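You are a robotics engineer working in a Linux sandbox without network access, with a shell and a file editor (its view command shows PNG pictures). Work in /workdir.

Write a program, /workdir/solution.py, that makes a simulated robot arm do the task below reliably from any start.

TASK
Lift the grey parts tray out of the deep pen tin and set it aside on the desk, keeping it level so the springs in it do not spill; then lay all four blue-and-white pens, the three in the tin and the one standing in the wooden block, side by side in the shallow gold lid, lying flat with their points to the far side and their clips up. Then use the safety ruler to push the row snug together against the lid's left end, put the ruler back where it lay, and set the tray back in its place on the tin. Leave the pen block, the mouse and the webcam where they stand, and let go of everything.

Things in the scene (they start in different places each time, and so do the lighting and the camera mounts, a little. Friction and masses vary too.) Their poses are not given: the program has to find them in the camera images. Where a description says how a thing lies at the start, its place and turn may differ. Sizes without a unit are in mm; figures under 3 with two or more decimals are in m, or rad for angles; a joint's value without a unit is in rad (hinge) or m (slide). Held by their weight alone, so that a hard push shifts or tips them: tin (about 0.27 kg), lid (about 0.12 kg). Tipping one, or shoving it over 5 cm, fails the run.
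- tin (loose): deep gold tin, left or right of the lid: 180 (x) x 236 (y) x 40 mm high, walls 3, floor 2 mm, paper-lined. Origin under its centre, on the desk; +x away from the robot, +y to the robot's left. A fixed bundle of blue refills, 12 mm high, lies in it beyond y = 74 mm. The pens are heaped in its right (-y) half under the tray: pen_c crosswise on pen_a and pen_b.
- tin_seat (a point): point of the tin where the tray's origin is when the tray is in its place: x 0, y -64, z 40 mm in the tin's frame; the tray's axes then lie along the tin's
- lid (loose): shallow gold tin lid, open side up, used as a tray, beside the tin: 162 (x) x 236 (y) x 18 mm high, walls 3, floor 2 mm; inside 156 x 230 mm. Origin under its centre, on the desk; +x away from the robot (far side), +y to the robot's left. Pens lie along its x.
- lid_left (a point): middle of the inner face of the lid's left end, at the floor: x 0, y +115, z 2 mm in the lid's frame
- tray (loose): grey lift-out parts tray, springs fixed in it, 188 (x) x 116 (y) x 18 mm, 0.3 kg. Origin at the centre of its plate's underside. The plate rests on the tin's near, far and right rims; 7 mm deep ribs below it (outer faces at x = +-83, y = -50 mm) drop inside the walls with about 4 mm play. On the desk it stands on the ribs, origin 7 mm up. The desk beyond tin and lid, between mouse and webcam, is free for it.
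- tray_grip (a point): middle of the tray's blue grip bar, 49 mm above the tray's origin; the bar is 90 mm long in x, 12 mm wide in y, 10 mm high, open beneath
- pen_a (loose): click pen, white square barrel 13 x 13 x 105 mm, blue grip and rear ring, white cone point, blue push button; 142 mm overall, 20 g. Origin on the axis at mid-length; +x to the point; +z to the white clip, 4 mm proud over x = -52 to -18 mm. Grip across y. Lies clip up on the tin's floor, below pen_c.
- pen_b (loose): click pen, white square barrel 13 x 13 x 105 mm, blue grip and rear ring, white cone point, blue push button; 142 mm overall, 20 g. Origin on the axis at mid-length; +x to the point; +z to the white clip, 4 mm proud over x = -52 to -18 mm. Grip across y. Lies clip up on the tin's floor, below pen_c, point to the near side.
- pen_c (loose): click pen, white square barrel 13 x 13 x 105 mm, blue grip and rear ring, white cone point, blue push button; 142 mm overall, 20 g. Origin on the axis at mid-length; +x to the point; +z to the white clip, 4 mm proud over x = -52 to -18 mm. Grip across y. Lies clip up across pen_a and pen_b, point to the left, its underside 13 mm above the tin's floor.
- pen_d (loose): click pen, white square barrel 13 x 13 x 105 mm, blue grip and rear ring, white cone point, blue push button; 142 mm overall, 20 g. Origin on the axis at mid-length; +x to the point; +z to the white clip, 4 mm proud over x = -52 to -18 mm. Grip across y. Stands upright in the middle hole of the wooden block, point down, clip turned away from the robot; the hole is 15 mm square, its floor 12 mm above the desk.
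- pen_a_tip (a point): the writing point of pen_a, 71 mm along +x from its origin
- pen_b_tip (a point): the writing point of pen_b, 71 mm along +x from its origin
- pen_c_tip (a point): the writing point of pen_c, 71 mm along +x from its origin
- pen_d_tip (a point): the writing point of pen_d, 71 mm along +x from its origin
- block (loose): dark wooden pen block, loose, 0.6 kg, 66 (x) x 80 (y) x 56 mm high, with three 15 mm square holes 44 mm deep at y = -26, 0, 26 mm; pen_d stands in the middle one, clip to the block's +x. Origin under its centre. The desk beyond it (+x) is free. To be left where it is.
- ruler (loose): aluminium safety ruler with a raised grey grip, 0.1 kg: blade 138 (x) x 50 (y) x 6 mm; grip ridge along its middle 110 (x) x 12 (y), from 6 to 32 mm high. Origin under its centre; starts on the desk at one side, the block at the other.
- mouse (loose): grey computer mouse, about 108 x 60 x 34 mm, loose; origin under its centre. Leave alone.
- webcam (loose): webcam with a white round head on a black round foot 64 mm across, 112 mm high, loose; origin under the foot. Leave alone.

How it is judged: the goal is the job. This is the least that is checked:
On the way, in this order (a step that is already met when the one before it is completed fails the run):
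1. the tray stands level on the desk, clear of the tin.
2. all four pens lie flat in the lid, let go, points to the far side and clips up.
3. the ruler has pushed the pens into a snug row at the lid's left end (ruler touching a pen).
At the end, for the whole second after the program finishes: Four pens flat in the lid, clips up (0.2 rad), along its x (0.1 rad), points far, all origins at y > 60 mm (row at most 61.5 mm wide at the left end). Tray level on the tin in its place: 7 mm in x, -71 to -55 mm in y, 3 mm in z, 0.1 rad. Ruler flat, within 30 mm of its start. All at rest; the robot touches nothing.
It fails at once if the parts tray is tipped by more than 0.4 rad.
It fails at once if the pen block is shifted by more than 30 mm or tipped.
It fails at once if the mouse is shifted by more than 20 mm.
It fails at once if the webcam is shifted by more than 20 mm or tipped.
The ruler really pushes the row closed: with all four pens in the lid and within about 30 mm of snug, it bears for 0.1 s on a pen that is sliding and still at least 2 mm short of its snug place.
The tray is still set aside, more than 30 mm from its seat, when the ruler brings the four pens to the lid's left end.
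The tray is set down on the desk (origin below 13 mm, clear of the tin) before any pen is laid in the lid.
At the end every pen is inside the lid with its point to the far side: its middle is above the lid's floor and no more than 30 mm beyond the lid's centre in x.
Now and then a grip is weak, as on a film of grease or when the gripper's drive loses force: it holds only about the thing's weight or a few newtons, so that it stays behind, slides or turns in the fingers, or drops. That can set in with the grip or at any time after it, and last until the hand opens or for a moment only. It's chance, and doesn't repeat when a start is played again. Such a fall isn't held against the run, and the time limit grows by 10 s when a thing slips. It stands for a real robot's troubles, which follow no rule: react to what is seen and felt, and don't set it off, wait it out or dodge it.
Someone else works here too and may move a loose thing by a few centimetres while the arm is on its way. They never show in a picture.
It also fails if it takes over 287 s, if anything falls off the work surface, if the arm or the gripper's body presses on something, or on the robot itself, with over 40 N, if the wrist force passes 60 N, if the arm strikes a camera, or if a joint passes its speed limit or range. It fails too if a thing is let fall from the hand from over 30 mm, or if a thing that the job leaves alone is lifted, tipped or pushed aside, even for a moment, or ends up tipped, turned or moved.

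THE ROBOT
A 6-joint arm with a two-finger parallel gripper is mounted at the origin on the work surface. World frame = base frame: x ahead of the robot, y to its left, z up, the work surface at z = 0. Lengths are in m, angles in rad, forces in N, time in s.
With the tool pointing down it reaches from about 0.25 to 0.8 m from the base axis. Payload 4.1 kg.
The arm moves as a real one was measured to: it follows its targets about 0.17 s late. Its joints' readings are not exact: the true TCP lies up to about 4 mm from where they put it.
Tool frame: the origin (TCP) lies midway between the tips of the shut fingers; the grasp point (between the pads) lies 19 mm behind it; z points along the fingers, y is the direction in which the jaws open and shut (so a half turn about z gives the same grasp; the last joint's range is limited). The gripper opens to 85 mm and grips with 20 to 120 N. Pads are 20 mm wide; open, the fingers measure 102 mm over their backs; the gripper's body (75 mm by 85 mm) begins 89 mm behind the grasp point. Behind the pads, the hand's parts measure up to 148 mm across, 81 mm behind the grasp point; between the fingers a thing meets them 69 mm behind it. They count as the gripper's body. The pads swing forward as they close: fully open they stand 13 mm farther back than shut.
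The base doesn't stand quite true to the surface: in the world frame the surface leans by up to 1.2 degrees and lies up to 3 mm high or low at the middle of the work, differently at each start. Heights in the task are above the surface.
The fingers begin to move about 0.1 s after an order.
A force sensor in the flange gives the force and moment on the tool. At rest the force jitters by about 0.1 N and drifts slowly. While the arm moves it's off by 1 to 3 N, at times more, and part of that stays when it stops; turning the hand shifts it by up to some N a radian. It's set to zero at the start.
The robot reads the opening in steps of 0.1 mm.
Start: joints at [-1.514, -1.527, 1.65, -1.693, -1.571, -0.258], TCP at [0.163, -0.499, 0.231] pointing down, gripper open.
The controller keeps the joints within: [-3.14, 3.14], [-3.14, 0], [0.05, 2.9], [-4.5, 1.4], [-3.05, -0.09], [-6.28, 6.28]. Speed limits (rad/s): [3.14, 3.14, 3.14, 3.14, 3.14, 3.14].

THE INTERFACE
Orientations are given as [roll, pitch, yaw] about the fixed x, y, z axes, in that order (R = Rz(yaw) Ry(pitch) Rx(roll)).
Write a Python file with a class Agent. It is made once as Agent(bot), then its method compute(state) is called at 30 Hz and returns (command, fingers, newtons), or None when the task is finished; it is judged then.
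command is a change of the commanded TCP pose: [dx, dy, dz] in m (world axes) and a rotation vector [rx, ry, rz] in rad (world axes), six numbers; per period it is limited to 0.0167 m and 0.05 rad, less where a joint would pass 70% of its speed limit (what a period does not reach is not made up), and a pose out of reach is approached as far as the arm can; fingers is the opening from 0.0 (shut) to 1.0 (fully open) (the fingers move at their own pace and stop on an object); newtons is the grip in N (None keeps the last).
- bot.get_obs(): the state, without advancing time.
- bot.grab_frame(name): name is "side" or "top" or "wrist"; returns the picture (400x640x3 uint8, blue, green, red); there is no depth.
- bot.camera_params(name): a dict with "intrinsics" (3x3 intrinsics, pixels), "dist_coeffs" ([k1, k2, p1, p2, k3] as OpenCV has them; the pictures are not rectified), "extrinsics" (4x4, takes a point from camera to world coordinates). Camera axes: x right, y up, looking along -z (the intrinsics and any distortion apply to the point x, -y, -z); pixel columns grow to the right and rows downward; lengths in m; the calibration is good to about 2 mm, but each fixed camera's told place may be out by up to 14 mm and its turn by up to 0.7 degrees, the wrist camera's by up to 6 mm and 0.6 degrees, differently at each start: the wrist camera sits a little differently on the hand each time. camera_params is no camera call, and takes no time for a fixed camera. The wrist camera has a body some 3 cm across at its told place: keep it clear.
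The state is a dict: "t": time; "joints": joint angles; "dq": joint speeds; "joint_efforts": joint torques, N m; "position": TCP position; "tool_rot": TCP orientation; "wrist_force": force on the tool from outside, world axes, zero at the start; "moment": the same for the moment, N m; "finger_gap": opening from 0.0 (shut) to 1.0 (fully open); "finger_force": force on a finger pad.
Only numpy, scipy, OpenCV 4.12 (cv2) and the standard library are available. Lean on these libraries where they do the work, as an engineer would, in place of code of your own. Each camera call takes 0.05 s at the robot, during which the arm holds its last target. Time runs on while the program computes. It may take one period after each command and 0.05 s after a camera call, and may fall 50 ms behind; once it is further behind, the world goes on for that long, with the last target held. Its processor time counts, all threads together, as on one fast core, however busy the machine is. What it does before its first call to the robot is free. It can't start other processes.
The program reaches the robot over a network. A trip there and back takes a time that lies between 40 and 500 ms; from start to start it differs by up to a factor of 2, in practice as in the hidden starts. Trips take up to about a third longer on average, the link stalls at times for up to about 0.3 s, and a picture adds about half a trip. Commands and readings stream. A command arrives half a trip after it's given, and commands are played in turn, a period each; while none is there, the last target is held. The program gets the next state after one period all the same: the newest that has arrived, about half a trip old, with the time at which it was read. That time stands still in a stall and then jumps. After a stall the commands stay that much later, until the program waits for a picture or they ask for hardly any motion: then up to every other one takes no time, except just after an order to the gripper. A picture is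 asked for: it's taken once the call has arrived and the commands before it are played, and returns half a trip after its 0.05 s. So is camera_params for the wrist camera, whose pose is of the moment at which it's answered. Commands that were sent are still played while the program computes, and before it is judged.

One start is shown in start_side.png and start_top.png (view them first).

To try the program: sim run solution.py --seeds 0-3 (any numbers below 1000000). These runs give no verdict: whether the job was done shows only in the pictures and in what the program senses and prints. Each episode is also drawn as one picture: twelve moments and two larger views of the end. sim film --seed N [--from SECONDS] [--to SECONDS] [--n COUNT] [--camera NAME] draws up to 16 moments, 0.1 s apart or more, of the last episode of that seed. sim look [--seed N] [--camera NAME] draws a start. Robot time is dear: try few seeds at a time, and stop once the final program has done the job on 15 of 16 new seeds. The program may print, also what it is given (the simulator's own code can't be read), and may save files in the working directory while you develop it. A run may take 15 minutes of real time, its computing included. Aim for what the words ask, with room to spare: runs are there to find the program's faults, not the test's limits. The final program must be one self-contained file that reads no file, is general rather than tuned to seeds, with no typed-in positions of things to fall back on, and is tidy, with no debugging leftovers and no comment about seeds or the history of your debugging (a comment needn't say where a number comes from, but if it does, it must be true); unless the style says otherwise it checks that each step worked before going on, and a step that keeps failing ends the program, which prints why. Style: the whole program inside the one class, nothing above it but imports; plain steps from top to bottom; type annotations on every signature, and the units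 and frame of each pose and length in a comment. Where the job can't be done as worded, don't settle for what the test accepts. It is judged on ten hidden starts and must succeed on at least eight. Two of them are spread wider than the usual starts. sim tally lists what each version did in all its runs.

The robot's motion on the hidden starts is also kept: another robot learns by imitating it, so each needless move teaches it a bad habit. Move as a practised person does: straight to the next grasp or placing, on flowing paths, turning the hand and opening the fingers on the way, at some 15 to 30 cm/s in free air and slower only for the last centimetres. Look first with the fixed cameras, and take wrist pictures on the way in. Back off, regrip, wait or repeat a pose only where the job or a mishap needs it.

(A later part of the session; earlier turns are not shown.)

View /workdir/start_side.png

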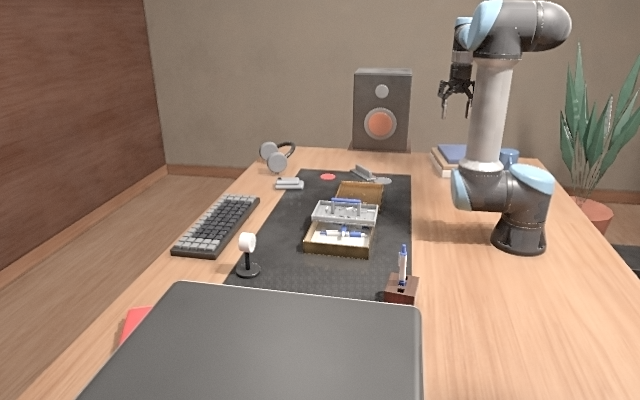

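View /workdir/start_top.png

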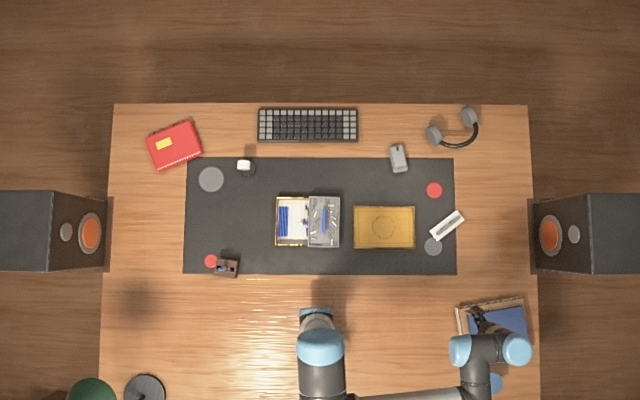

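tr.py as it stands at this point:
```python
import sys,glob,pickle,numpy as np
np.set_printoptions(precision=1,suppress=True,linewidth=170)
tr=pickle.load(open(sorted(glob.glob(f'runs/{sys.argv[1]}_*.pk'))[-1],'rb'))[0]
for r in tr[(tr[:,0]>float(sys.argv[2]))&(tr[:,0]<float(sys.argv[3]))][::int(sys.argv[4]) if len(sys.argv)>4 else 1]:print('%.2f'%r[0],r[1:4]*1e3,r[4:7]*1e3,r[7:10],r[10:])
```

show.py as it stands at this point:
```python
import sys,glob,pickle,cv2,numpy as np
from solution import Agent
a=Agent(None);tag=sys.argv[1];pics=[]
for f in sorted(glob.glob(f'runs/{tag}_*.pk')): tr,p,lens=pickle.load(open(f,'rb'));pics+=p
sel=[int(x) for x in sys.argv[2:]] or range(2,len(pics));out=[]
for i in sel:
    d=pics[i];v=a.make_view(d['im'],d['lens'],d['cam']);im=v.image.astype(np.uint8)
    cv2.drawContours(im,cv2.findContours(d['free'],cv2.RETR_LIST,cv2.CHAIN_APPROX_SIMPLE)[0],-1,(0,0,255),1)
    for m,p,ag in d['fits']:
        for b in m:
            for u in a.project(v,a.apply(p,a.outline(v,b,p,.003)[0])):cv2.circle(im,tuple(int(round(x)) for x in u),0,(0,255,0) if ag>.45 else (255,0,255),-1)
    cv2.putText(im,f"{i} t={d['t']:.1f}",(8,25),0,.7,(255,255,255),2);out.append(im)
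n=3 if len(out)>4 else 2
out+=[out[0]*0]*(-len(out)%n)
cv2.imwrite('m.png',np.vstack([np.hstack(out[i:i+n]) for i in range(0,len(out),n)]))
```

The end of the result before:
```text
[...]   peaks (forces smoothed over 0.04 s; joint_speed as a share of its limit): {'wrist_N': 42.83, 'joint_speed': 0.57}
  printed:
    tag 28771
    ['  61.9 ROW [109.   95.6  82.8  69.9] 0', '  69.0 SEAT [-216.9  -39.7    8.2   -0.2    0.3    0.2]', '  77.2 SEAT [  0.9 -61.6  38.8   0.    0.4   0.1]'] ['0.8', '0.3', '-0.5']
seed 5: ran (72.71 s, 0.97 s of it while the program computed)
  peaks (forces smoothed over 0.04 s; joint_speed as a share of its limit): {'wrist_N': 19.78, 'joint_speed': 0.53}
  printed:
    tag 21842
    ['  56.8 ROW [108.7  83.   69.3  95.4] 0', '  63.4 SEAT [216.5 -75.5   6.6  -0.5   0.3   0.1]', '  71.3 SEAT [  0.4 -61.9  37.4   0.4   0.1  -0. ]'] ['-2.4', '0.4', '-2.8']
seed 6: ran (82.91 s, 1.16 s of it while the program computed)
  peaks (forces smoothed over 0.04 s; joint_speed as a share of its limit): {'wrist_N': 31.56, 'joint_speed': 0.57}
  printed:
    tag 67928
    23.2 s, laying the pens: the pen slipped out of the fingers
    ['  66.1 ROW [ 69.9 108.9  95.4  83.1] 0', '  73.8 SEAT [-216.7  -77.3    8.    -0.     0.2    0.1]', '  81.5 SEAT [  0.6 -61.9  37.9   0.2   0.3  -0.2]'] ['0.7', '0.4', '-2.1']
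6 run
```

```bash
cd /workdir; cat > pk.py <<'E'
import sys,glob,pickle,numpy as np
np.set_printoptions(precision=1,suppress=True,linewidth=170)
for tag in sys.argv[1:]:
    tr=pickle.load(open(sorted(glob.glob(f'runs/{tag}_*.pk'))[-1],'rb'))[0];log=open(f'runs/{tag}.log').read().split('\n')
    d=tr[:,7:10]-np.vstack([tr[:15,7:10],tr[:-15,7:10]]);d[:,2]=np.maximum(d[:,2],0);m=np.linalg.norm(d,axis=1);last=-9;o=[]
    for i in np.nonzero(m>8)[0]:
        if tr[i,0]-last>1.5:
            k=i+m[i:i+15].argmax();ev=[l for l in log if l and l[:6].strip()[0].isdigit() and float(l[:6])<=tr[k,0]+.4 and any(w in l for w in('GRASP','RELEASE','LOOK'))][-1].split()
            o.append(f'{tr[k,0]:.1f}s {ev[1]} {d[k]}');last=tr[i,0]
    print(tag,*o,sep=' | ')
E
python3 pk.py 32501 17778 03999 28771 21842 67928; grep -v 'fit locate' runs/17778.log | sed -n '20,75p'; python3 tr.py 17778 30.5 33 3;python3 tr.py 67928 21.3 23.5 2; python3 tr.py 03999 7.5 9.5 2
```

```text
32501 | 10.2s RELEASE [-6.1 -0.8 32. ] | 18.8s RELEASE [-6.5  0.3 33.7] | 22.3s GRASP [-2.4 -1.  10.7] | 31.0s GRASP [-2.4 -2.6 11. ] | 52.9s GRASP [-1.4  1.4  9.5] | 63.9s RELEASE [-0.9  4.5 21.5] | 69.4s GRASP [-3.5 -0.8 13.8] | 74.0s RELEASE [-2.7 -0.6 19.4]
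17778 | 5.1s GRASP [-2.7  1.5  8.7] | 8.8s RELEASE [-3.4  0.6 15.5] | 22.0s GRASP [-1.9 -1.6 10.4] | 31.7s GRASP [-2.2  0.7  9.7] | 59.3s GRASP [-3.1 -0.6 10.5] | 69.0s GRASP [-1.8  1.5  9.5] | 80.8s RELEASE [-4.1  4.7 20.9] | 89.6s RELEASE [-4.1  1.9 20.2]
03999 | 5.7s GRASP [-1.3  3.3  8.5] | 9.1s RELEASE [-5.2  0.2 19.1] | 21.4s GRASP [-5.  -0.3 13.8] | 25.0s RELEASE [-12.2   5.1  47. ] | 51.9s GRASP [-3.4 -2.4 13. ] | 64.2s RELEASE [-4.  -2.8 20.5] | 73.3s RELEASE [-4.9  0.3 24.6]
28771 | 5.5s GRASP [-1.   1.3  9.5] | 9.4s RELEASE [-6.6 10.6 46.2] | 13.9s GRASP [-0.4  0.2  9.6] | 23.2s GRASP [-2.6  1.2 10.6] | 33.1s GRASP [-1.6  2.4 12.3] | 54.9s GRASP [-3.4  3.2 12.7] | 66.6s RELEASE [-5.   6.1 29.3] | 70.7s GRASP [-3.7  5.9 19. ] | 75.3s RELEASE [-3.8  3.6 23.1]
21842 | 5.6s GRASP [-1.1 -1.3  9.1] | 14.0s GRASP [-1.8  0.1  9.4] | 21.7s GRASP [-2.7 -0.8  7.6] | 30.5s GRASP [-2.9 -0.6  7.8] | 60.3s RELEASE [-1.9  2.1 16.9] | 69.7s RELEASE [-3.7  0.4 22. ]
67928 | 5.2s GRASP [-3.2  0.6 11.9] | 8.8s RELEASE [-5.   6.3 35.3] | 13.2s GRASP [0.6 1.6 8.7] | 37.8s GRASP [-2.4  1.4 12.1] | 71.1s RELEASE [-2.9  2.9 19.3] | 75.4s GRASP [-4.5  3.4 17.4] | 79.9s RELEASE [-3.9  2.  21.7]
  11.4    fit find_pens  [ 495.7 -168.4    4.3    0.     0.     8.4] 0.8
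  11.4    fit choose_pen  [ 497.6 -130.5   21.4    0.     0.    81.2] 0.98
  13.0 GRASP pen [ 497.6 -130.5   17.2    0.     0.    81.2] 10.8 27
  15.8    inhand [-0.8  0.1  4.2  0.   0.  -0. ] 0.8 was [ 0.   0.   4.2  0.   0.  -0. ]
  15.8 LOOK 5 [498.9 286.9  80.8  -0.    0.   -3.4] gap 10.8
  17.0 RELEASE [544.3 308.3  11.7   0.    0.   -5.1]
  20.5 LOOK 6 [ 461.1 -173.4   79.3    0.    -0.     8.4] gap 23.9
  20.5    fit find_pens  [ 495.6 -168.    10.7    0.     0.     8.7] 0.96
  20.5    fit find_pens  [502.  -95.8   4.9   0.    0.  171.9] 0.95
  20.5    fit choose_pen  [ 495.4 -167.8    7.9    0.     0.     8.7] 0.99
  22.1 GRASP pen [ 495.4 -167.8    3.7    0.     0.     8.7] 10.8 27
  25.1    inhand [-0.7  0.1  4.2  0.   0.  -0. ] 0.8 was [-0.   0.   4.2  0.   0.   0. ]
  25.1 LOOK 7 [506.2 283.8  85.6  -0.    0.   -5.2] gap 10.8
  26.2 RELEASE [541.9 281.6  11.1   0.    0.   -5.2]
  30.2 LOOK 8 [ 536.6 -100.7   79.9    0.    -0.   171.8] gap 23.9
  30.2    fit find_pens  [503.7 -95.8  11.6   0.    0.  171.8] 0.96
  30.2    fit choose_pen  [503.7 -95.7   9.    0.    0.  171.8] 0.98
  31.8 GRASP pen [503.7 -95.7   4.8   0.    0.  171.8] 10.8 27
  32.4 MISHAP laying the pens the pen slipped out of the fingers
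  32.4 RELEASE [503.7 -90.3  59.8   0.    0.  169.1]
  36.3 LOOK 9 [453.6 -95.7 200.    0.    0.    0. ] gap 40.0
  36.3    fit find_pens  [502.8 -95.8   7.9   0.    0.  171.7] 0.99
  39.5 LOOK 10 [ 537.4 -100.9   82.9    0.    -0.   171.7] gap 23.9
  39.5    fit find_pens  [503.8 -95.   11.    0.    0.  171.8] 0.96
  39.5    fit choose_pen  [503.7 -94.8   9.    0.    0.  171.9] 0.91
  41.1 GRASP pen [503.7 -94.8   4.8   0.    0.  171.9] 10.8 27
  44.8    inhand [-0.2  0.1  4.2  0.   0.   0.1] 0.71 was [ 0.   0.   4.2 -0.   0.  -0. ]
  44.8 LOOK 11 [503.9 257.1  85.5  -0.    0.   -5.1] gap 10.8
  46.0 RELEASE [538.9 254.4  11.4   0.    0.   -5.2]
  48.3 LOOK 12 [619.8 422.  175.   -0.   16.3  -5.7] gap 30.0
  48.3    fit move_upright_pen  [575.6 424.4  94.4  14.1  88.8  10.3] 0.77
  50.0 GRASP pen [577.1 425.   90.    0.   26.   -3.8] 10.8 27
  53.7    inhand [-5.7  0.2 -0.2  0.4 64.   0.4] 0.87 was [-6.7  0.   1.7 -0.  64.  -0. ]
  53.7 LOOK 13 [499.  168.6  95.4  -0.  -64.  -53.8] gap 10.8
  54.8 RELEASE [530.3 169.1  20.   -0.  -64.  -54.8]
  57.7 LOOK 14 [508.9 199.6  89.8  -0.   -0.  -54.6] gap 23.9
  57.7    fit find_pens  [526.1 171.5  15.3   0.    0.  -53.9] 0.98
  57.7    fit find_pens  [538.8 256.1  12.1   0.    0.   -5.3] 0.99
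  57.7    fit find_pens  [541.6 283.   13.6   0.    0.   -5.2] 1.0
  57.7    fit choose_pen  [526.2 171.6  12.4   0.    0.  -53.9] 0.96
  59.4 GRASP pen [526.2 171.6   8.2   0.    0.  -53.9] 10.8 27
  61.3    inhand [ 0.7  0.1  4.2  0.   0.  -0. ] 0.82 was [ 0.   0.   4.2 -0.   0.   0. ]
  61.3 LOOK 15 [501.5 230.1  85.6  -0.    0.   -5.1] gap 10.8
  62.4 RELEASE [535.8 227.6  11.1   0.    0.   -5.1]
  64.3 LOOK 16 [482.6 241.6 120.1   0.   -0.   -5.1] gap 30.0
  64.3    fit find_pens  [544.  309.2  12.7   0.    0.   -4.8] 0.98
  64.3    fit find_pens  [541.5 282.2  12.8   0.    0.   -4.9] 0.99
  64.3    fit find_pens  [538.8 254.8  13.1   0.    0.   -5.2] 1.0
  64.3    fit find_pens  [536.6 227.4  13.1   0.    0.   -4.8] 0.99
  64.3 ROW [92.8 65.7 38.1 10.7] 0
  67.5 LOOK 17 [ 435.  -367.8   90.     0.     0.    -4.1] gap 30.0
  69.0 GRASP ruler [ 455.7 -376.1    9.5    0.     0.    -6.6] 8.6 48
  72.4    inhand [ -1.    0.2 -14.    0.    0.    0.1] 1.0 was [  0.   0. -14.   0.   0.   0.]
  72.4 LOOK 18 [501.7 180.2  89.2  -0.    0.   -5.1] gap 8.4
  72.4    fit find_pens  [544.5 309.3  13.5   0.    0.   -4.9] 0.99
  72.4    fit find_pens  [542.  282.2  13.6   0.    0.   -5.1] 0.98
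30.52 [ 536.6 -100.7   79.9] [526.9 -99.2  67.7] [-2.8 -0.4  0.1] [23.9  0.  24. ]
30.62 [ 536.1 -100.7   79.2] [518.  -97.9  56.6] [-3.  -0.5  0.2] [23.9  0.  24. ]
30.72 [ 533.7 -100.3   76.1] [510.  -96.7  44.5] [-2.9 -0.9  0.8] [23.9  0.  24. ]
30.82 [528.3 -99.5  69.3] [505.2 -96.   31.4] [-2.1 -1.4  1.1] [23.9  0.  24. ]
30.92 [520.7 -98.4  59.5] [503.8 -95.8  19.2] [-2.6 -1.8  0.3] [23.9  0.  24. ]
31.01 [513.8 -97.4  49. ] [503.7 -95.7  10.9] [-3.  -1.1  0.7] [23.9  0.  24. ]
31.12 [507.9 -96.5  35.5] [503.7 -95.7   6.8] [-2.6 -1.1 -0.1] [23.9  0.  24. ]
31.22 [505.2 -96.   23.7] [503.7 -95.7   5.1] [-2.6 -1.1 -0.5] [23.9  0.  24. ]
31.32 [504.1 -95.8  14.7] [503.7 -95.7   4.8] [-2.3 -1.8  0.2] [23.9  0.  24. ]
31.42 [503.8 -95.8   9.2] [503.7 -95.7   4.8] [-3.1 -0.6  0.6] [23.9  0.   0. ]
31.52 [503.7 -95.8   6.4] [503.7 -95.7   4.8] [-2.2 -0.5 -0.5] [23.9  0.   0. ]
31.61 [503.7 -95.7   5.3] [503.7 -95.7   4.8] [-2.6 -0.4 -0.5] [23.9  0.   0. ]
31.72 [503.7 -95.8   4.9] [503.7 -95.7   4.8] [-4.8 -0.3  9.2] [12.  10.7  0. ]
31.82 [503.8 -95.9   5.1] [503.7 -95.7   5.4] [-3.9 -0.1  5.5] [10.8 27.   0. ]
31.92 [503.9 -95.9   5.1] [503.7 -95.7   9.9] [-2.8 -0.1  3.1] [10.8 26.8  0. ]
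32.02 [503.8 -95.8   4.9] [503.7 -95.7  20.4] [-3.1 -0.3  0.3] [12.7  1.8  0. ]
32.12 [503.6 -95.7   5.7] [503.7 -95.7  34.8] [-3.2 -0.6 -1. ] [12.9  0.6  0. ]
32.22 [503.5 -95.7   9.6] [503.7 -95.   49.1] [-2.6 -0.2 -0.7] [12.9  0.6  0. ]
32.32 [503.6 -95.7  18.3] [503.7 -90.3  59.8] [-2.5  0.2 -1. ] [9.1 0.  0. ]
32.42 [503.7 -95.7  30.8] [503.7 -90.3  59.8] [-2.9 -0.5  0.2] [ 0.  0. 24.]
32.48 [503.8 -95.4  38.6] [503.7 -90.3  59.8] [-2.9 -0.8  0.1] [ 0.  0. 24.]
32.62 [504.  -92.4  54.1] [503.7 -90.3  59.8] [-3.2 -0.9  0.6] [ 2.4  0.  24. ]
32.72 [503.9 -91.   58. ] [503.7 -90.3  59.8] [-2.8  0.   0.2] [17.  0. 24.]
32.82 [503.8 -90.5  59.3] [503.7 -90.3  61.3] [-2.7 -0.5 -0.2] [23.9  0.  24. ]
32.91 [503.7 -90.4  59.6] [503.7 -90.3  67.8] [-3.  -0.4 -0.2] [23.9  0.  24. ]
21.32 [ 474.6 -132.7   76.4] [ 497.2 -137.7   39.6] [-3.8  0.   0.3] [23.9  0.  24. ]
21.39 [ 479.8 -133.9   70.5] [ 498.  -137.9   31.6] [-3.3  0.7  0.9] [23.9  0.  24. ]
21.45 [ 484.5 -135.    64.6] [ 498.1 -137.9   25.2] [-3.9  0.5  1.3] [23.9  0.  24. ]
21.52 [ 490.  -136.2   56. ] [ 498.1 -137.9   20.9] [-3.5  0.5  1.3] [23.9  0.  24. ]
21.59 [ 493.6 -137.    47.9] [ 498.1 -137.9   18.4] [-3.3 -0.9  0.7] [23.9  0.  24. ]
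21.66 [ 495.8 -137.5   39.8] [ 498.1 -137.9   17. ] [-4.2 -0.3  0.6] [23.9  0.  24. ]
21.73 [ 497.  -137.7   32.6] [ 498.1 -137.9   16.3] [-4.7  0.2  0.8] [23.9  0.  24. ]
21.78 [ 497.5 -137.8   27.4] [ 498.1 -137.9   16.2] [-3.4 -0.3  0. ] [23.9  0.  24. ]
21.86 [ 497.8 -137.9   22.5] [ 498.1 -137.9   16.1] [-3.6  0.4  0.3] [23.9  0.  24. ]
21.93 [ 497.9 -137.9   19.7] [ 498.1 -137.9   16.1] [-4.3  0.7  0.2] [23.9  0.   0. ]
21.99 [ 498.  -137.9   17.9] [ 498.1 -137.9   16.1] [-3.8  0.5 -0.3] [23.9  0.   0. ]
22.06 [ 498.  -137.9   17. ] [ 498.1 -137.9   16.1] [-4. -0. -0.] [23.9  0.   0. ]
22.12 [ 498.  -137.9   16.5] [ 498.1 -137.9   16.1] [-4.6 -0.2  0.3] [23.9  0.   0. ]
22.19 [ 498.1 -137.9   16.3] [ 498.1 -137.9   16.1] [-4.3  0.3  0.8] [16.9  0.   0. ]
22.25 [ 498.2 -138.    16.4] [ 498.1 -137.9   16.2] [-4.4  0.4  4.4] [10.4 26.9  0. ]
22.32 [ 498.2 -138.    16.4] [ 498.1 -137.9   16.8] [-5.6  0.5  5. ] [10.4 26.9  0. ]
22.39 [ 498.2 -138.    16.4] [ 498.1 -137.9   19.1] [-5.5  0.4  4.7] [10.4 26.9  0. ]
22.46 [ 498.2 -138.    16.4] [ 498.1 -137.9   24.1] [-5.5  0.7  5. ] [10.4 26.9  0. ]
22.52 [ 498.2 -138.    16.4] [ 498.1 -137.9   31.8] [-4.7  0.1  2.8] [10.4 26.7  0. ]
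22.59 [ 498.1 -138.    16.6] [ 498.1 -137.9   41.2] [-4.3  0.2 -0.4] [10.4 26.5  0. ]
22.66 [ 498.  -137.9   17.9] [ 498.1 -137.4   50.9] [-4.6  0.6 -1.5] [10.4 26.5  0. ]
22.73 [ 497.9 -137.9   21. ] [ 498.1 -134.7   59.5] [-4.1  0.6 -1.4] [10.4 26.5  0. ]
22.79 [ 498.  -137.9   26.3] [ 498.1 -127.6   66. ] [-3.9  0.1 -0.4] [10.4 26.5  0. ]
22.86 [ 498.  -137.9   33.5] [ 498.1 -115.4   69.9] [-3.4  0.6 -1.1] [10.4 26.5  0. ]
22.93 [ 498.1 -137.6   42. ] [498.  -99.1  71.7] [-4.4 -0.1 -0.5] [10.4 26.5  0. ]
22.99 [ 498.3 -136.1   50.6] [498.  -80.7  72.6] [-4.2  0.2  0.8] [10.4 26.5  0. ]
23.06 [ 498.3 -131.8   58.2] [497.9 -62.1  73.3] [-4.1 -1.9  0.1] [11.5 16.6  0. ]
23.12 [ 498.4 -123.7   64.1] [497.9 -43.4  74. ] [-4.4 -1.6 -0.3] [12.7  0.9  0. ]
23.19 [ 498.5 -111.6   68. ] [497.9 -34.1  74.3] [-3.9 -2.8 -0.4] [ 1.7  0.  24. ]
23.25 [498.5 -98.4  70.1] [497.9 -34.1  74.3] [-3.9 -1.2 -0.2] [ 0.  0. 24.]
23.32 [498.6 -79.4  71.9] [497.9 -34.1  74.3] [-3.1 -0.   0.6] [ 0.  0. 24.]
23.39 [498.5 -62.1  73. ] [497.9 -34.1  74.3] [-4.8  1.3  0.5] [ 0.  0. 24.]
23.46 [498.4 -48.5  73.7] [497.9 -34.1  74.3] [-3.   1.9  0.5] [ 1.4  0.  24. ]
7.80 [697.4  20.7  77.7] [697.4  20.7  77.5] [-1.7 -0.5 -3.8] [ 7.5 65.7  0. ]
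7.87 [697.4  20.7  77.7] [697.4  20.7  76.2] [-1.6 -0.4 -3.7] [ 7.5 65.7  0. ]
7.93 [697.4  20.7  77.7] [697.5  20.7  72.7] [-1.6 -0.4 -3.6] [ 7.5 65.7  0. ]
8.00 [697.4  20.7  77.7] [697.7  20.6  67.3] [-1.7 -0.1 -3.5] [ 7.5 65.7  0. ]
8.07 [697.4  20.7  77.6] [697.8  20.5  61.2] [-1.6 -0.2 -3.5] [ 7.5 65.7  0. ]
8.13 [697.5  20.7  77.1] [697.9  20.4  56.1] [-2.1 -0.8 -3.2] [ 7.5 65.7  0. ]
8.20 [697.6  20.7  75.5] [698.   20.4  52.4] [-2.1 -0.7 -3.4] [ 7.5 65.7  0. ]
8.27 [697.7  20.6  72.3] [698.   20.4  49.7] [-1.8  0.2 -2.4] [ 7.5 65.7  0. ]
8.33 [697.8  20.6  67.7] [698.   20.4  47.5] [-1.1 -0.5 -3.3] [ 7.5 65.7  0. ]
8.40 [697.9  20.5  62.5] [698.   20.4  45.9] [-1.8 -1.5 -3.1] [ 7.5 65.7  0. ]
8.47 [697.9  20.5  57.9] [698.   20.4  44.9] [-1.5 -0.1 -3.6] [ 7.5 65.7  0. ]
8.53 [697.9  20.4  54. ] [698.   20.4  44.3] [-1.4 -0.3 -4.1] [ 7.5 65.7  0. ]
8.60 [697.9  20.4  50.9] [698.   20.4  43.9] [-1.1  0.3 -3.7] [ 7.5 65.7  0. ]
8.67 [697.9  20.4  48.6] [698.   20.4  43.4] [-1.6  0.2 -3.3] [ 7.5 65.7  0. ]
8.73 [697.9  20.4  46.8] [698.   20.4  42.9] [-2.   0.5 -3.1] [ 7.5 65.8  0. ]
8.80 [698.   20.4  45.7] [698.   20.4  42.5] [-2.3  0.3 -1.3] [ 7.5 65.9  0. ]
8.87 [698.1  20.4  45. ] [698.   20.4  42. ] [-2.6 -0.1 -0.7] [ 7.5 66.1  0. ]
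8.93 [698.3  20.3  44.6] [698.2  20.4  44.8] [-4.  -0.4  5.6] [ 7.5 66.7 36. ]
9.00 [698.5  20.3  44.5] [698.2  20.4  44.8] [-4.5 -0.2  9.4] [ 7.5 67.1 36. ]
9.07 [698.7  20.3  44.5] [698.2  20.4  44.8] [-6.   0.7 13.5] [ 7.5 67.5 36. ]
9.13 [698.8  20.3  44.5] [698.2  20.4  44.8] [-4.6  0.1  9.9] [ 7.5 67.2 36. ]
9.20 [698.7  20.3  44.7] [698.2  20.4  44.8] [-1.   1.  -0.3] [ 8.  58.1 36. ]
9.27 [698.4  20.4  44.7] [698.2  20.4  44.8] [-2.1  0.1 -0.5] [17.  0. 36.]
9.33 [698.4  20.3  44.9] [698.2  20.4  45.5] [-2.  -0.  -0.3] [27.  0. 36.]
9.40 [698.4  20.3  45. ] [698.2  20.4  47.8] [-2.1  0.  -0.4] [35.6  0.  36. ]
9.47 [698.4  20.3  45.1] [698.2  20.4  52.8] [-2.1  0.1 -0.5] [36.  0. 36.]
```

```bash
cd /workdir; grep -E 'lid|GRASP|RELEASE|inhand|tin' runs/03999.log | sed -n 1,42p; python3 tr.py 03999 24.4 25.4 3; echo; grep -E 'lid|GRASP|RELEASE|inhand' runs/32501.log | sed -n 4,20p;python3 tr.py 32501 18.2 19.2 3; echo; python3 tr.py 28771 8.4 9.8 2; python3 show.py 03999 5 7 9 11
```

View /workdir/m.png

```text
   0.0 top lid [ 490.  -250.     0.     0.     0.    -3.4]
   0.0 top tin [490.  65.   0.   0.   0.   0.]
   3.9    fit locate tin [494.1  81.8  -0.8   0.    0.    1.6] 1.0
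   3.9    fit locate tin [494.   81.3  -0.9   0.2  -1.    1.2] 1.0
   5.7 GRASP tray [493.2  16.1  69.1   0.    0.    1.2] 8.2 61
   7.7    inhand [ -0.3  -0.1 -32.    0.    0.    0.1] 0.57 was [ -0.   0. -32.  -0.   0.   0.]
   7.7    inhand [  0.3   0.2 -35.4  -0.   -1.    0.1] 0.99 was [  0.5  -0.1 -37.3   0.   -2.9   0.1]
   8.9 RELEASE [698.2  20.4  44.8  -0.    1.    1.1]
  11.7    fit locate tin [494.1  78.6  -1.7   0.    0.    1.1] 0.99
  11.7    fit locate tin [494.2  78.9  -1.9   0.2  -0.7   1.1] 1.0
  13.4 GRASP pen [499.7  39.8  15.3   0.    0.  100.3] 10.8 27
  16.1    inhand [-0.4  0.1  4.2  0.   0.  -0.1] 0.74 was [ 0.   0.   4.2 -0.   0.   0. ]
  16.1    fit locate lid [ 481.5 -210.6   -3.6    0.     0.    -3.9] 0.93
  16.1    fit locate lid [ 481.5 -211.    -3.6    0.5   -1.2   -3.9] 1.0
  17.4 RELEASE [ 487.8 -119.5    3.     0.     0.    -3.8]
  19.8    fit locate tin [493.5  81.4  -0.9   0.    0.    1. ] 0.81
  19.8    fit locate tin [493.9  81.   -1.7   0.5  -1.1   1. ] 1.0
  21.4 GRASP pen [493.7  82.2   2.6   0.    0.   -5. ] 10.9 24
  23.6    inhand [ 0.7  0.2  4.2  0.   0.  -0. ] 0.81 was [ 0.   0.   4.2 -0.   0.   0. ]
  23.6    fit locate lid [ 481.8 -210.5   -4.5    0.     0.    -3.9] 0.94
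  23.6    fit locate lid [ 481.5 -211.    -4.     0.6   -1.2   -3.8] 1.0
  24.8 RELEASE [ 484.9 -146.4    2.5    0.     0.    -3.8]
  28.6    fit locate tin [495.3  79.5  -1.1   0.    0.    1.2] 0.86
  28.6    fit locate tin [495.4  79.2  -1.9   0.3  -1.5   1.2] 1.0
  30.2 GRASP pen [500.    8.4   2.2   0.    0.  169.6] 10.8 27
  33.9    inhand [0.6 0.1 4.2 0.  0.  0. ] 0.71 was [-0.   0.   4.2 -0.   0.   0. ]
  33.9    fit locate lid [ 481.6 -210.5   -3.8    0.     0.    -3.9] 0.94
  33.9    fit locate lid [ 481.4 -211.1   -3.7    0.7   -1.1   -3.9] 1.0
  35.0 RELEASE [ 483.1 -174.4    2.6    0.     0.    -3.9]
  39.5 GRASP pen [ 561.4 -438.4   77.1    0.    34.     8.7] 10.8 25
  43.1    inhand [-5.6  0.1  0.2 -0.  56.  -0. ] 0.91 was [-6.1 -0.   0.9  0.  56.   0. ]
  43.1    fit locate lid [ 482.1 -211.7   -2.9    0.     0.    -4. ] 1.0
  43.1    fit locate lid [ 481.  -211.8   -3.     0.1   -0.9   -3.7] 1.0
  44.3 RELEASE [ 484.9 -199.1   11.6    0.   -56.    -3.7]
  47.1    fit locate lid [ 481.5 -210.2   -3.     0.     0.    -3.8] 0.96
  47.1    fit locate lid [ 481.3 -210.7   -3.5    0.6   -1.2   -3.8] 1.0
  51.9 GRASP ruler [508.1 427.7  12.7   0.    0.   28.8] 8.6 52
  55.6    inhand [ -0.8   0.7 -14.    0.    0.    0. ] 0.96 was [ -0.  -0. -14.   0.   0.   0.]
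  55.6    fit locate lid [ 481.3 -211.1   -2.7    0.     0.    -3.8] 0.95
  55.6    fit locate lid [ 481.4 -211.4   -3.2    0.6   -1.1   -3.8] 1.0
  59.3    inhand [ -0.8   0.7 -14.    0.    0.    0. ] 0.96 was [ -0.8   0.7 -14.    0.    0.    0. ]
  59.3    fit locate lid [ 481.4 -210.    -3.     0.     0.    -3.8] 0.83
24.42 [ 476.7 -146.2   44.1] [ 484.9 -146.4    6.4] [-1.9  0.1 -0.7] [10.1 31.   0. ]
24.52 [ 481.6 -146.4   31.5] [ 484.9 -146.4    3.5] [-1.2 -0.2  0.1] [10.1 31.   0. ]
24.62 [ 483.7 -146.5   19.7] [ 484.9 -146.4    2.6] [-0.9  0.2 -0.4] [10.1 31.   0. ]
24.72 [ 484.4 -146.4   11. ] [ 484.9 -146.4    2.5] [-0.9 -0.5 -1.1] [10.1 31.   0. ]
24.82 [ 484.7 -146.5    6.1] [ 484.9 -146.4    2.5] [-1.8  0.6  0.2] [10.1 31.1 20. ]
24.92 [ 485.8 -147.3    5.4] [ 484.9 -146.4    2.5] [-12.4   3.9  42.4] [10.1 34.6 20. ]
25.02 [ 486.3 -147.6    5.3] [ 484.9 -146.4    2.5] [-12.4   4.2  43.8] [10.7 29.2 20. ]
25.12 [ 485.  -146.6    3.1] [ 484.9 -146.4    2.7] [-1.7  0.7 -1. ] [19.9  0.  20. ]
25.22 [ 484.9 -146.5    2.6] [ 484.9 -146.4    5.5] [-1.1  0.2 -0.6] [20.1  0.  20. ]
25.32 [ 484.9 -146.5    2.5] [ 484.9 -146.4   14. ] [-1.5  0.2 -0.4] [20.1  0.  20. ]

  10.0 RELEASE [356.4 161.2  43.9  -0.   -0.    5.1]
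  14.6 GRASP pen [568.2 204.6  20.2   0.    0.  105.7] 10.8 27
  17.4    inhand [-0.3 -0.1  4.2  0.   0.   0. ] 0.88 was [-0.   0.   4.2  0.   0.  -0. ]
  17.4    fit locate lid [578.4 -47.3   2.5   0.    0.   -1.2] 0.95
  17.4    fit locate lid [578.6 -47.5   2.3   0.1   0.8  -1.2] 1.0
  18.5 RELEASE [581.   44.6   8.2   0.    0.   -1.2]
  22.3 GRASP pen [570.6 170.3   7.3   0.    0.   -5.5] 10.8 27
  24.4    inhand [ 0.5  0.1  4.2  0.   0.  -0.2] 0.91 was [ 0.   0.   4.2  0.   0.  -0. ]
  24.4    fit locate lid [579.2 -47.4   2.5   0.    0.   -1.4] 0.88
  24.4    fit locate lid [579.2 -47.6   2.5   0.2   0.8  -1.4] 1.0
  25.5 RELEASE [580.5  17.2   8.5   0.    0.   -1.2]
  31.0 GRASP pen [ 572.   241.6    7.     0.     0.  -169.3] 10.8 27
  34.7    inhand [-0.6  0.1  4.2  0.   0.  -0.2] 0.83 was [-0.  -0.   4.2 -0.   0.   0. ]
  34.7    fit locate lid [579.4 -47.3   3.    0.    0.   -1.4] 0.93
  34.7    fit locate lid [579.4 -47.6   2.6   0.2   0.8  -1.4] 1.0
  35.8 RELEASE [581.1  -9.8   8.6   0.    0.   -1.1]
  40.9 GRASP pen [513.7 449.   84.7  -0.   42.  -13.2] 10.8 28
18.21 [568.4  41.8  52.1] [581.   44.6  13.2] [2.  5.3 0.2] [10.1 30.9  0. ]
18.31 [575.5  43.3  40.9] [581.   44.6   9.6] [ 2.3  5.1 -0.4] [10.1 30.9  0. ]
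18.41 [579.1  44.1  29.1] [581.   44.6   8.4] [ 2.9  4.4 -0.3] [10.1 30.9  0. ]
18.51 [580.2  44.5  19.3] [581.   44.6   8.2] [ 1.2  5.3 -0.3] [10.1 30.9  0. ]
18.61 [580.7  44.6  13.2] [581.   44.6   8.2] [ 2.   5.6 -0.5] [10.1 30.9 20. ]
18.71 [581.7  44.5  11.1] [581.   44.6   8.2] [-2.8  4.8 26.5] [10.1 33.2 20. ]
18.81 [582.5  44.4  11. ] [581.   44.6   8.2] [-4.2  5.4 33.3] [10.1 33.8 20. ]
18.90 [581.3  44.6   9.2] [581.   44.6   8.5] [1.5 4.4 0. ] [19.5  0.  20. ]
19.01 [581.   44.6   8.4] [581.   44.6  11.2] [1.9 4.3 0.4] [20.1  0.  20. ]
19.11 [581.   44.6   8.3] [581.   44.6  19.8] [1.6 4.1 0.2] [20.1  0.  20. ]

8.43 [ 270.8 -209.5   63.9] [ 270.9 -209.5   49.8] [ 3.1 -0.8 -3.9] [ 8.2 60.2  0. ]
8.50 [ 270.8 -209.5   59.9] [ 270.9 -209.5   49.3] [ 2.5 -0.9 -3.9] [ 8.2 60.2  0. ]
8.57 [ 270.8 -209.5   56.7] [ 270.9 -209.5   48.9] [ 3.2 -1.2 -4.3] [ 8.2 60.2  0. ]
8.63 [ 270.8 -209.5   54.2] [ 270.9 -209.5   48.4] [ 3.4 -1.9 -3.9] [ 8.2 60.2  0. ]
8.71 [ 270.8 -209.5   52.2] [ 270.9 -209.5   47.9] [ 3.7 -1.1 -3.5] [ 8.2 60.2  0. ]
8.77 [ 270.8 -209.5   51.1] [ 270.9 -209.5   47.5] [ 3.7 -1.1 -3.7] [ 8.2 60.2  0. ]
8.83 [ 270.8 -209.5   50.2] [ 270.9 -209.5   47. ] [ 3.4 -1.4 -3.6] [ 8.2 60.2  0. ]
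8.90 [ 270.9 -209.5   49.5] [ 270.9 -209.5   46.5] [ 3.9 -1.2 -3.1] [ 8.2 60.2  0. ]
8.97 [ 270.9 -209.5   48.9] [ 270.9 -209.5   46.1] [ 4.1 -1.6 -3.2] [ 8.2 60.2  0. ]
9.03 [ 270.9 -209.5   48.4] [ 270.9 -209.5   45.6] [ 3.9 -1.4 -3.3] [ 8.2 60.2  0. ]
9.10 [ 270.9 -209.5   47.9] [ 270.9 -209.5   45.1] [ 3.9 -1.4 -2.9] [ 8.2 60.2  0. ]
9.18 [ 271.  -209.7   47.6] [ 271.  -209.7   47.6] [2.  1.8 9.7] [ 8.2 61.5  0. ]
9.23 [ 271.1 -210.    47.5] [ 271.  -209.7   47.6] [ 1.2  3.7 18.7] [ 8.2 62.4 36. ]
9.31 [ 271.3 -210.3   47.4] [ 271.  -209.7   47.6] [-0.9  6.1 29.7] [ 8.2 63.6 36. ]
9.37 [ 271.5 -210.6   47.3] [ 271.  -209.7   47.6] [-2.   8.2 38.4] [ 8.2 64.5 36. ]
9.44 [ 271.7 -210.9   47.3] [ 271.  -209.7   47.6] [-1.7  8.5 39.7] [ 8.2 64.6 36. ]
9.51 [ 271.6 -210.7   47.5] [ 271.  -209.7   47.6] [ 5.9 -3.4  7.5] [ 8.2 61.3 36. ]
9.57 [ 271.1 -210.    47.3] [ 271.  -209.7   47.6] [ 3.2 -1.4  0.3] [15.4  0.  36. ]
9.63 [ 271.  -209.9   47.5] [ 271.  -209.7   47.8] [ 3.9 -1.2  0.4] [25.2  0.  36. ]
9.70 [ 271.1 -209.9   47.6] [ 271.  -209.7   49.1] [ 3.8 -1.4  0.5] [34.9  0.  36. ]
9.78 [ 271.1 -209.9   47.7] [ 271.  -209.7   52.7] [ 4.  -1.6  0.1] [36.  0. 36.]
```

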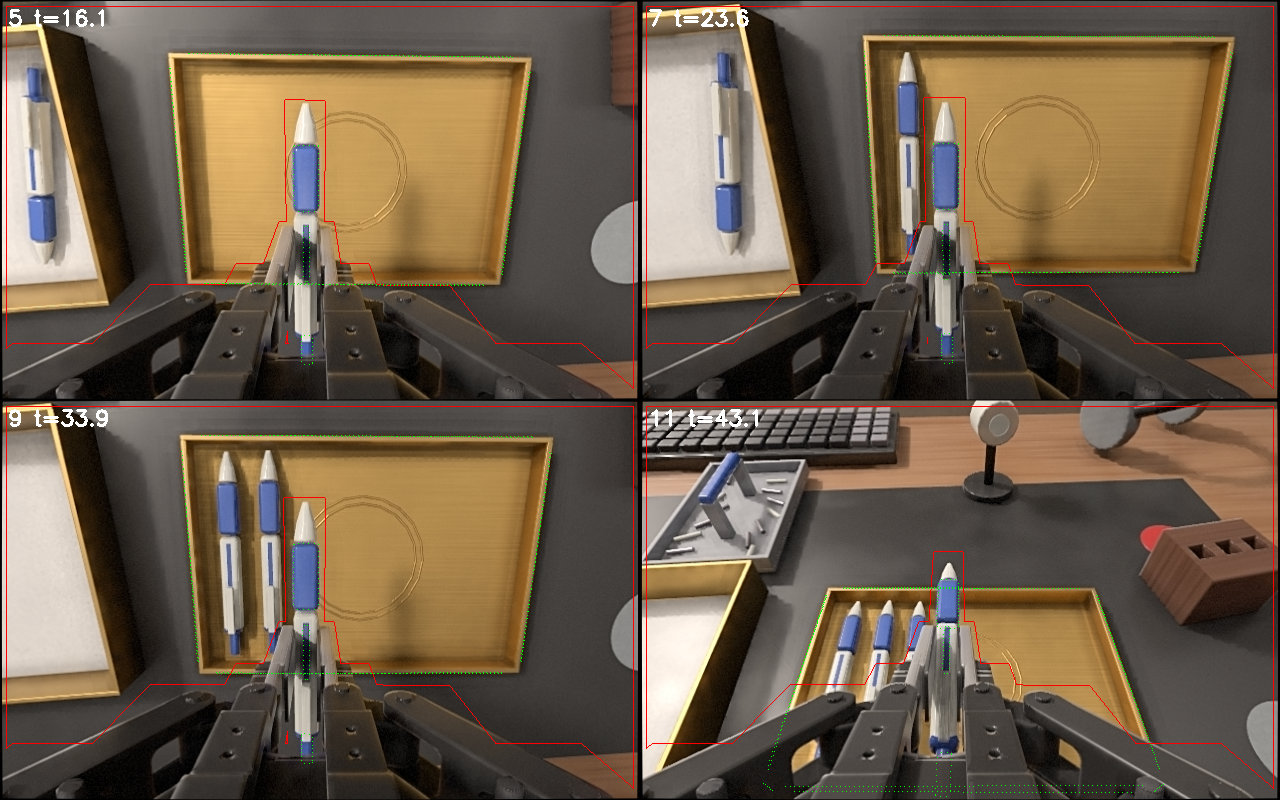

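```bash
cd /workdir; python3 tr.py 03999 21.1 24.4 4; echo;  python3 tr.py 32501 14.2 18.2 5;  grep -E 'LOOK [579] ' runs/03999.log runs/32501.log
```

```text
21.13 [493.5  82.3   5.1] [493.7  82.2   2.6] [-1.3  0.3 -0.4] [23.9  0.   0. ]
21.27 [493.6  82.2   3.2] [493.7  82.2   2.6] [-1.7  0.1 -0.7] [23.9  0.   0. ]
21.39 [493.7  82.2   2.8] [493.7  82.2   2.7] [-6.2 -0.3 13.6] [10.9 24.4  0. ]
21.53 [493.8  82.2   2.9] [493.7  82.2   5.6] [-3.  -0.4  5.2] [10.8 27.   0. ]
21.67 [493.8  82.2   2.9] [493.7  82.2  18.3] [-2.5 -0.1  4.3] [10.8 26.9  0. ]
21.80 [493.5  82.3   3.9] [493.6  82.1  37.6] [-1.1 -0.5 -1. ] [10.8 26.5  0. ]
21.93 [493.5  82.3  11.2] [492.6  76.5  54.9] [-1.9 -0.  -0.9] [10.8 26.5  0. ]
22.07 [493.6  82.1  26.4] [488.2  53.   63.6] [-1.   0.7 -2.4] [10.8 26.5  0. ]
22.20 [493.4  79.6  44.1] [481.5  17.6  66.6] [-1.4  1.4 -0.7] [12.9  1.6  0. ]
22.33 [490.9  65.8  57.4] [474.6 -19.1  68.9] [-3.3  2.6  0.4] [10.1 30.9  0. ]
22.47 [485.8  37.8  63.9] [467.7 -55.7  71.3] [-2.3  0.6  0.9] [10.1 30.9  0. ]
22.60 [479.4   3.2  67.2] [460.8 -92.3  73.7] [-0.8 -0.2  0.7] [10.1 30.9  0. ]
22.73 [472.7 -33.   69.8] [ 454.5 -125.4   75.9] [-0.5  1.   0.4] [10.1 30.9  0. ]
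22.87 [465.8 -69.5  72.2] [ 451.3 -142.4   77. ] [-1.9  0.5 -1.8] [10.1 30.9  0. ]
23.00 [ 459.2 -104.5   74.5] [ 450.9 -144.8   77.2] [-0.5 -0.9 -1.7] [10.1 30.9  0. ]
23.13 [ 454.  -130.2   76.2] [ 450.9 -144.8   77.2] [-1.5 -0.7 -0.5] [10.1 31.   0. ]
23.27 [ 451.6 -141.2   76.9] [ 450.9 -144.8   77.2] [-1.3 -0.3 -0.9] [10.1 31.   0. ]
23.68 [ 450.8 -144.7   77.1] [ 451.3 -144.7   76.6] [-1.   0.1 -1.4] [10.1 31.   0. ]
23.82 [ 450.8 -144.8   77.1] [ 456.1 -145.    71.1] [-1.2  0.4 -1.1] [10.1 31.   0. ]
23.95 [ 451.1 -144.7   76.9] [ 467.1 -145.5   58.1] [-1.6  0.5 -0.6] [10.1 31.   0. ]
24.08 [ 453.6 -145.    74.2] [ 478.6 -146.1   42.4] [-1.2  0.8 -0.6] [10.1 31.   0. ]
24.22 [ 461.2 -145.4   65.5] [ 484.2 -146.4   24.9] [-1.6  0.4 -0.3] [10.1 31.   0. ]
24.35 [ 471.9 -146.    52. ] [ 484.9 -146.4   10.5] [-0.7  0.5 -0.9] [10.1 31.   0. ]

14.22 [568.2 204.3  27.4] [568.2 204.6  20.2] [-4.8  7.4  0.8] [23.9  0.   0. ]
14.40 [568.2 204.5  21.5] [568.2 204.6  20.2] [-5.3  7.3  0.2] [23.9  0.   0. ]
14.57 [568.2 204.6  20.3] [568.2 204.6  20.2] [-5.5  7.3 -0.1] [16.9  0.   0. ]
14.73 [568.4 204.6  20.4] [568.2 204.6  21.7] [-5.9  7.6  3.1] [10.8 27.   0. ]
14.90 [568.4 204.6  20.4] [568.2 204.6  35.8] [-5.7  7.6  2.9] [10.8 27.   0. ]
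15.07 [568.1 204.6  21.9] [567.8 202.5  57.9] [-5.   7.2 -0.5] [10.8 26.7  0. ]
15.23 [568.1 204.5  33.6] [565.2 189.2  67.8] [-5.4  7.7 -1.6] [10.8 26.7  0. ]
15.40 [568.  202.4  53.2] [561.2 168.8  69.9] [-4.1  7.9  0.4] [10.8 26.7  0. ]
15.57 [565.8 191.2  65.2] [557.2 148.2  71.6] [-4.7  8.4 -0.4] [10.8 26.7  0. ]
15.73 [562.2 172.6  69.2] [553.1 127.5  73.2] [-3.6  9.5 -1.5] [10.8 26.7  0. ]
15.90 [558.1 152.2  71.2] [549.1 106.8  74.9] [-2.4  8.4 -1.9] [10.8 26.7  0. ]
16.07 [554.1 131.6  72.9] [545.   86.1  76.6] [-2.4  7.4 -1.8] [10.8 26.7  0. ]
16.23 [550.  110.9  74.6] [541.   65.4  78.3] [-1.1  9.  -0.6] [10.1 30.9  0. ]
16.39 [546.2  91.3  76.2] [537.1  45.8  79.9] [ 0.8  8.3 -0.3] [10.1 30.9  0. ]
16.57 [541.9  69.6  78. ] [535.2  35.8  80.7] [-0.1  6.6 -1. ] [10.1 30.9  0. ]
16.73 [538.1  50.1  79.6] [535.   35.   80.8] [ 1.7  6.6 -0.4] [10.1 30.9  0. ]
16.90 [535.8  38.5  80.5] [535.   35.   80.8] [ 2.2  4.8 -0.5] [10.1 30.9  0. ]
17.07 [535.1  35.5  80.8] [535.   35.   80.8] [ 1.3  5.2 -0.4] [10.1 30.9  0. ]
17.54 [535.   35.   80.8] [539.   35.8  77.6] [1.5 5.7 0. ] [10.1 30.9  0. ]
17.71 [535.1  35.1  80.7] [554.2  39.   65.2] [ 1.5  5.9 -0.2] [10.1 30.9  0. ]
17.88 [538.9  35.8  77.8] [572.1  42.8  49. ] [1.6 5.  0.7] [10.1 30.9  0. ]
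18.04 [551.8  38.4  67.5] [580.5  44.5  28.8] [ 1.5  5.8 -0.1] [10.1 30.9  0. ]
runs/03999.log:  16.1 LOOK 5 [ 458.9 -183.    80.8    0.     0.    -3.4] gap 10.8
runs/03999.log:  23.6 LOOK 7 [ 450.9 -144.7   77.1    0.     0.    -3.9] gap 10.1
runs/03999.log:  33.9 LOOK 9 [ 449.  -171.8   76.8    0.     0.    -3.8] gap 10.8
runs/32501.log:  17.4 LOOK 5 [535.   35.   80.8   0.    0.    0. ] gap 10.1
runs/32501.log:  24.4 LOOK 7 [544.9  17.3  83.1   0.    0.   -1.2] gap 12.6
runs/32501.log:  34.7 LOOK 9 [545.2  -9.7  83.3   0.    0.   -1.4] gap 10.8
```

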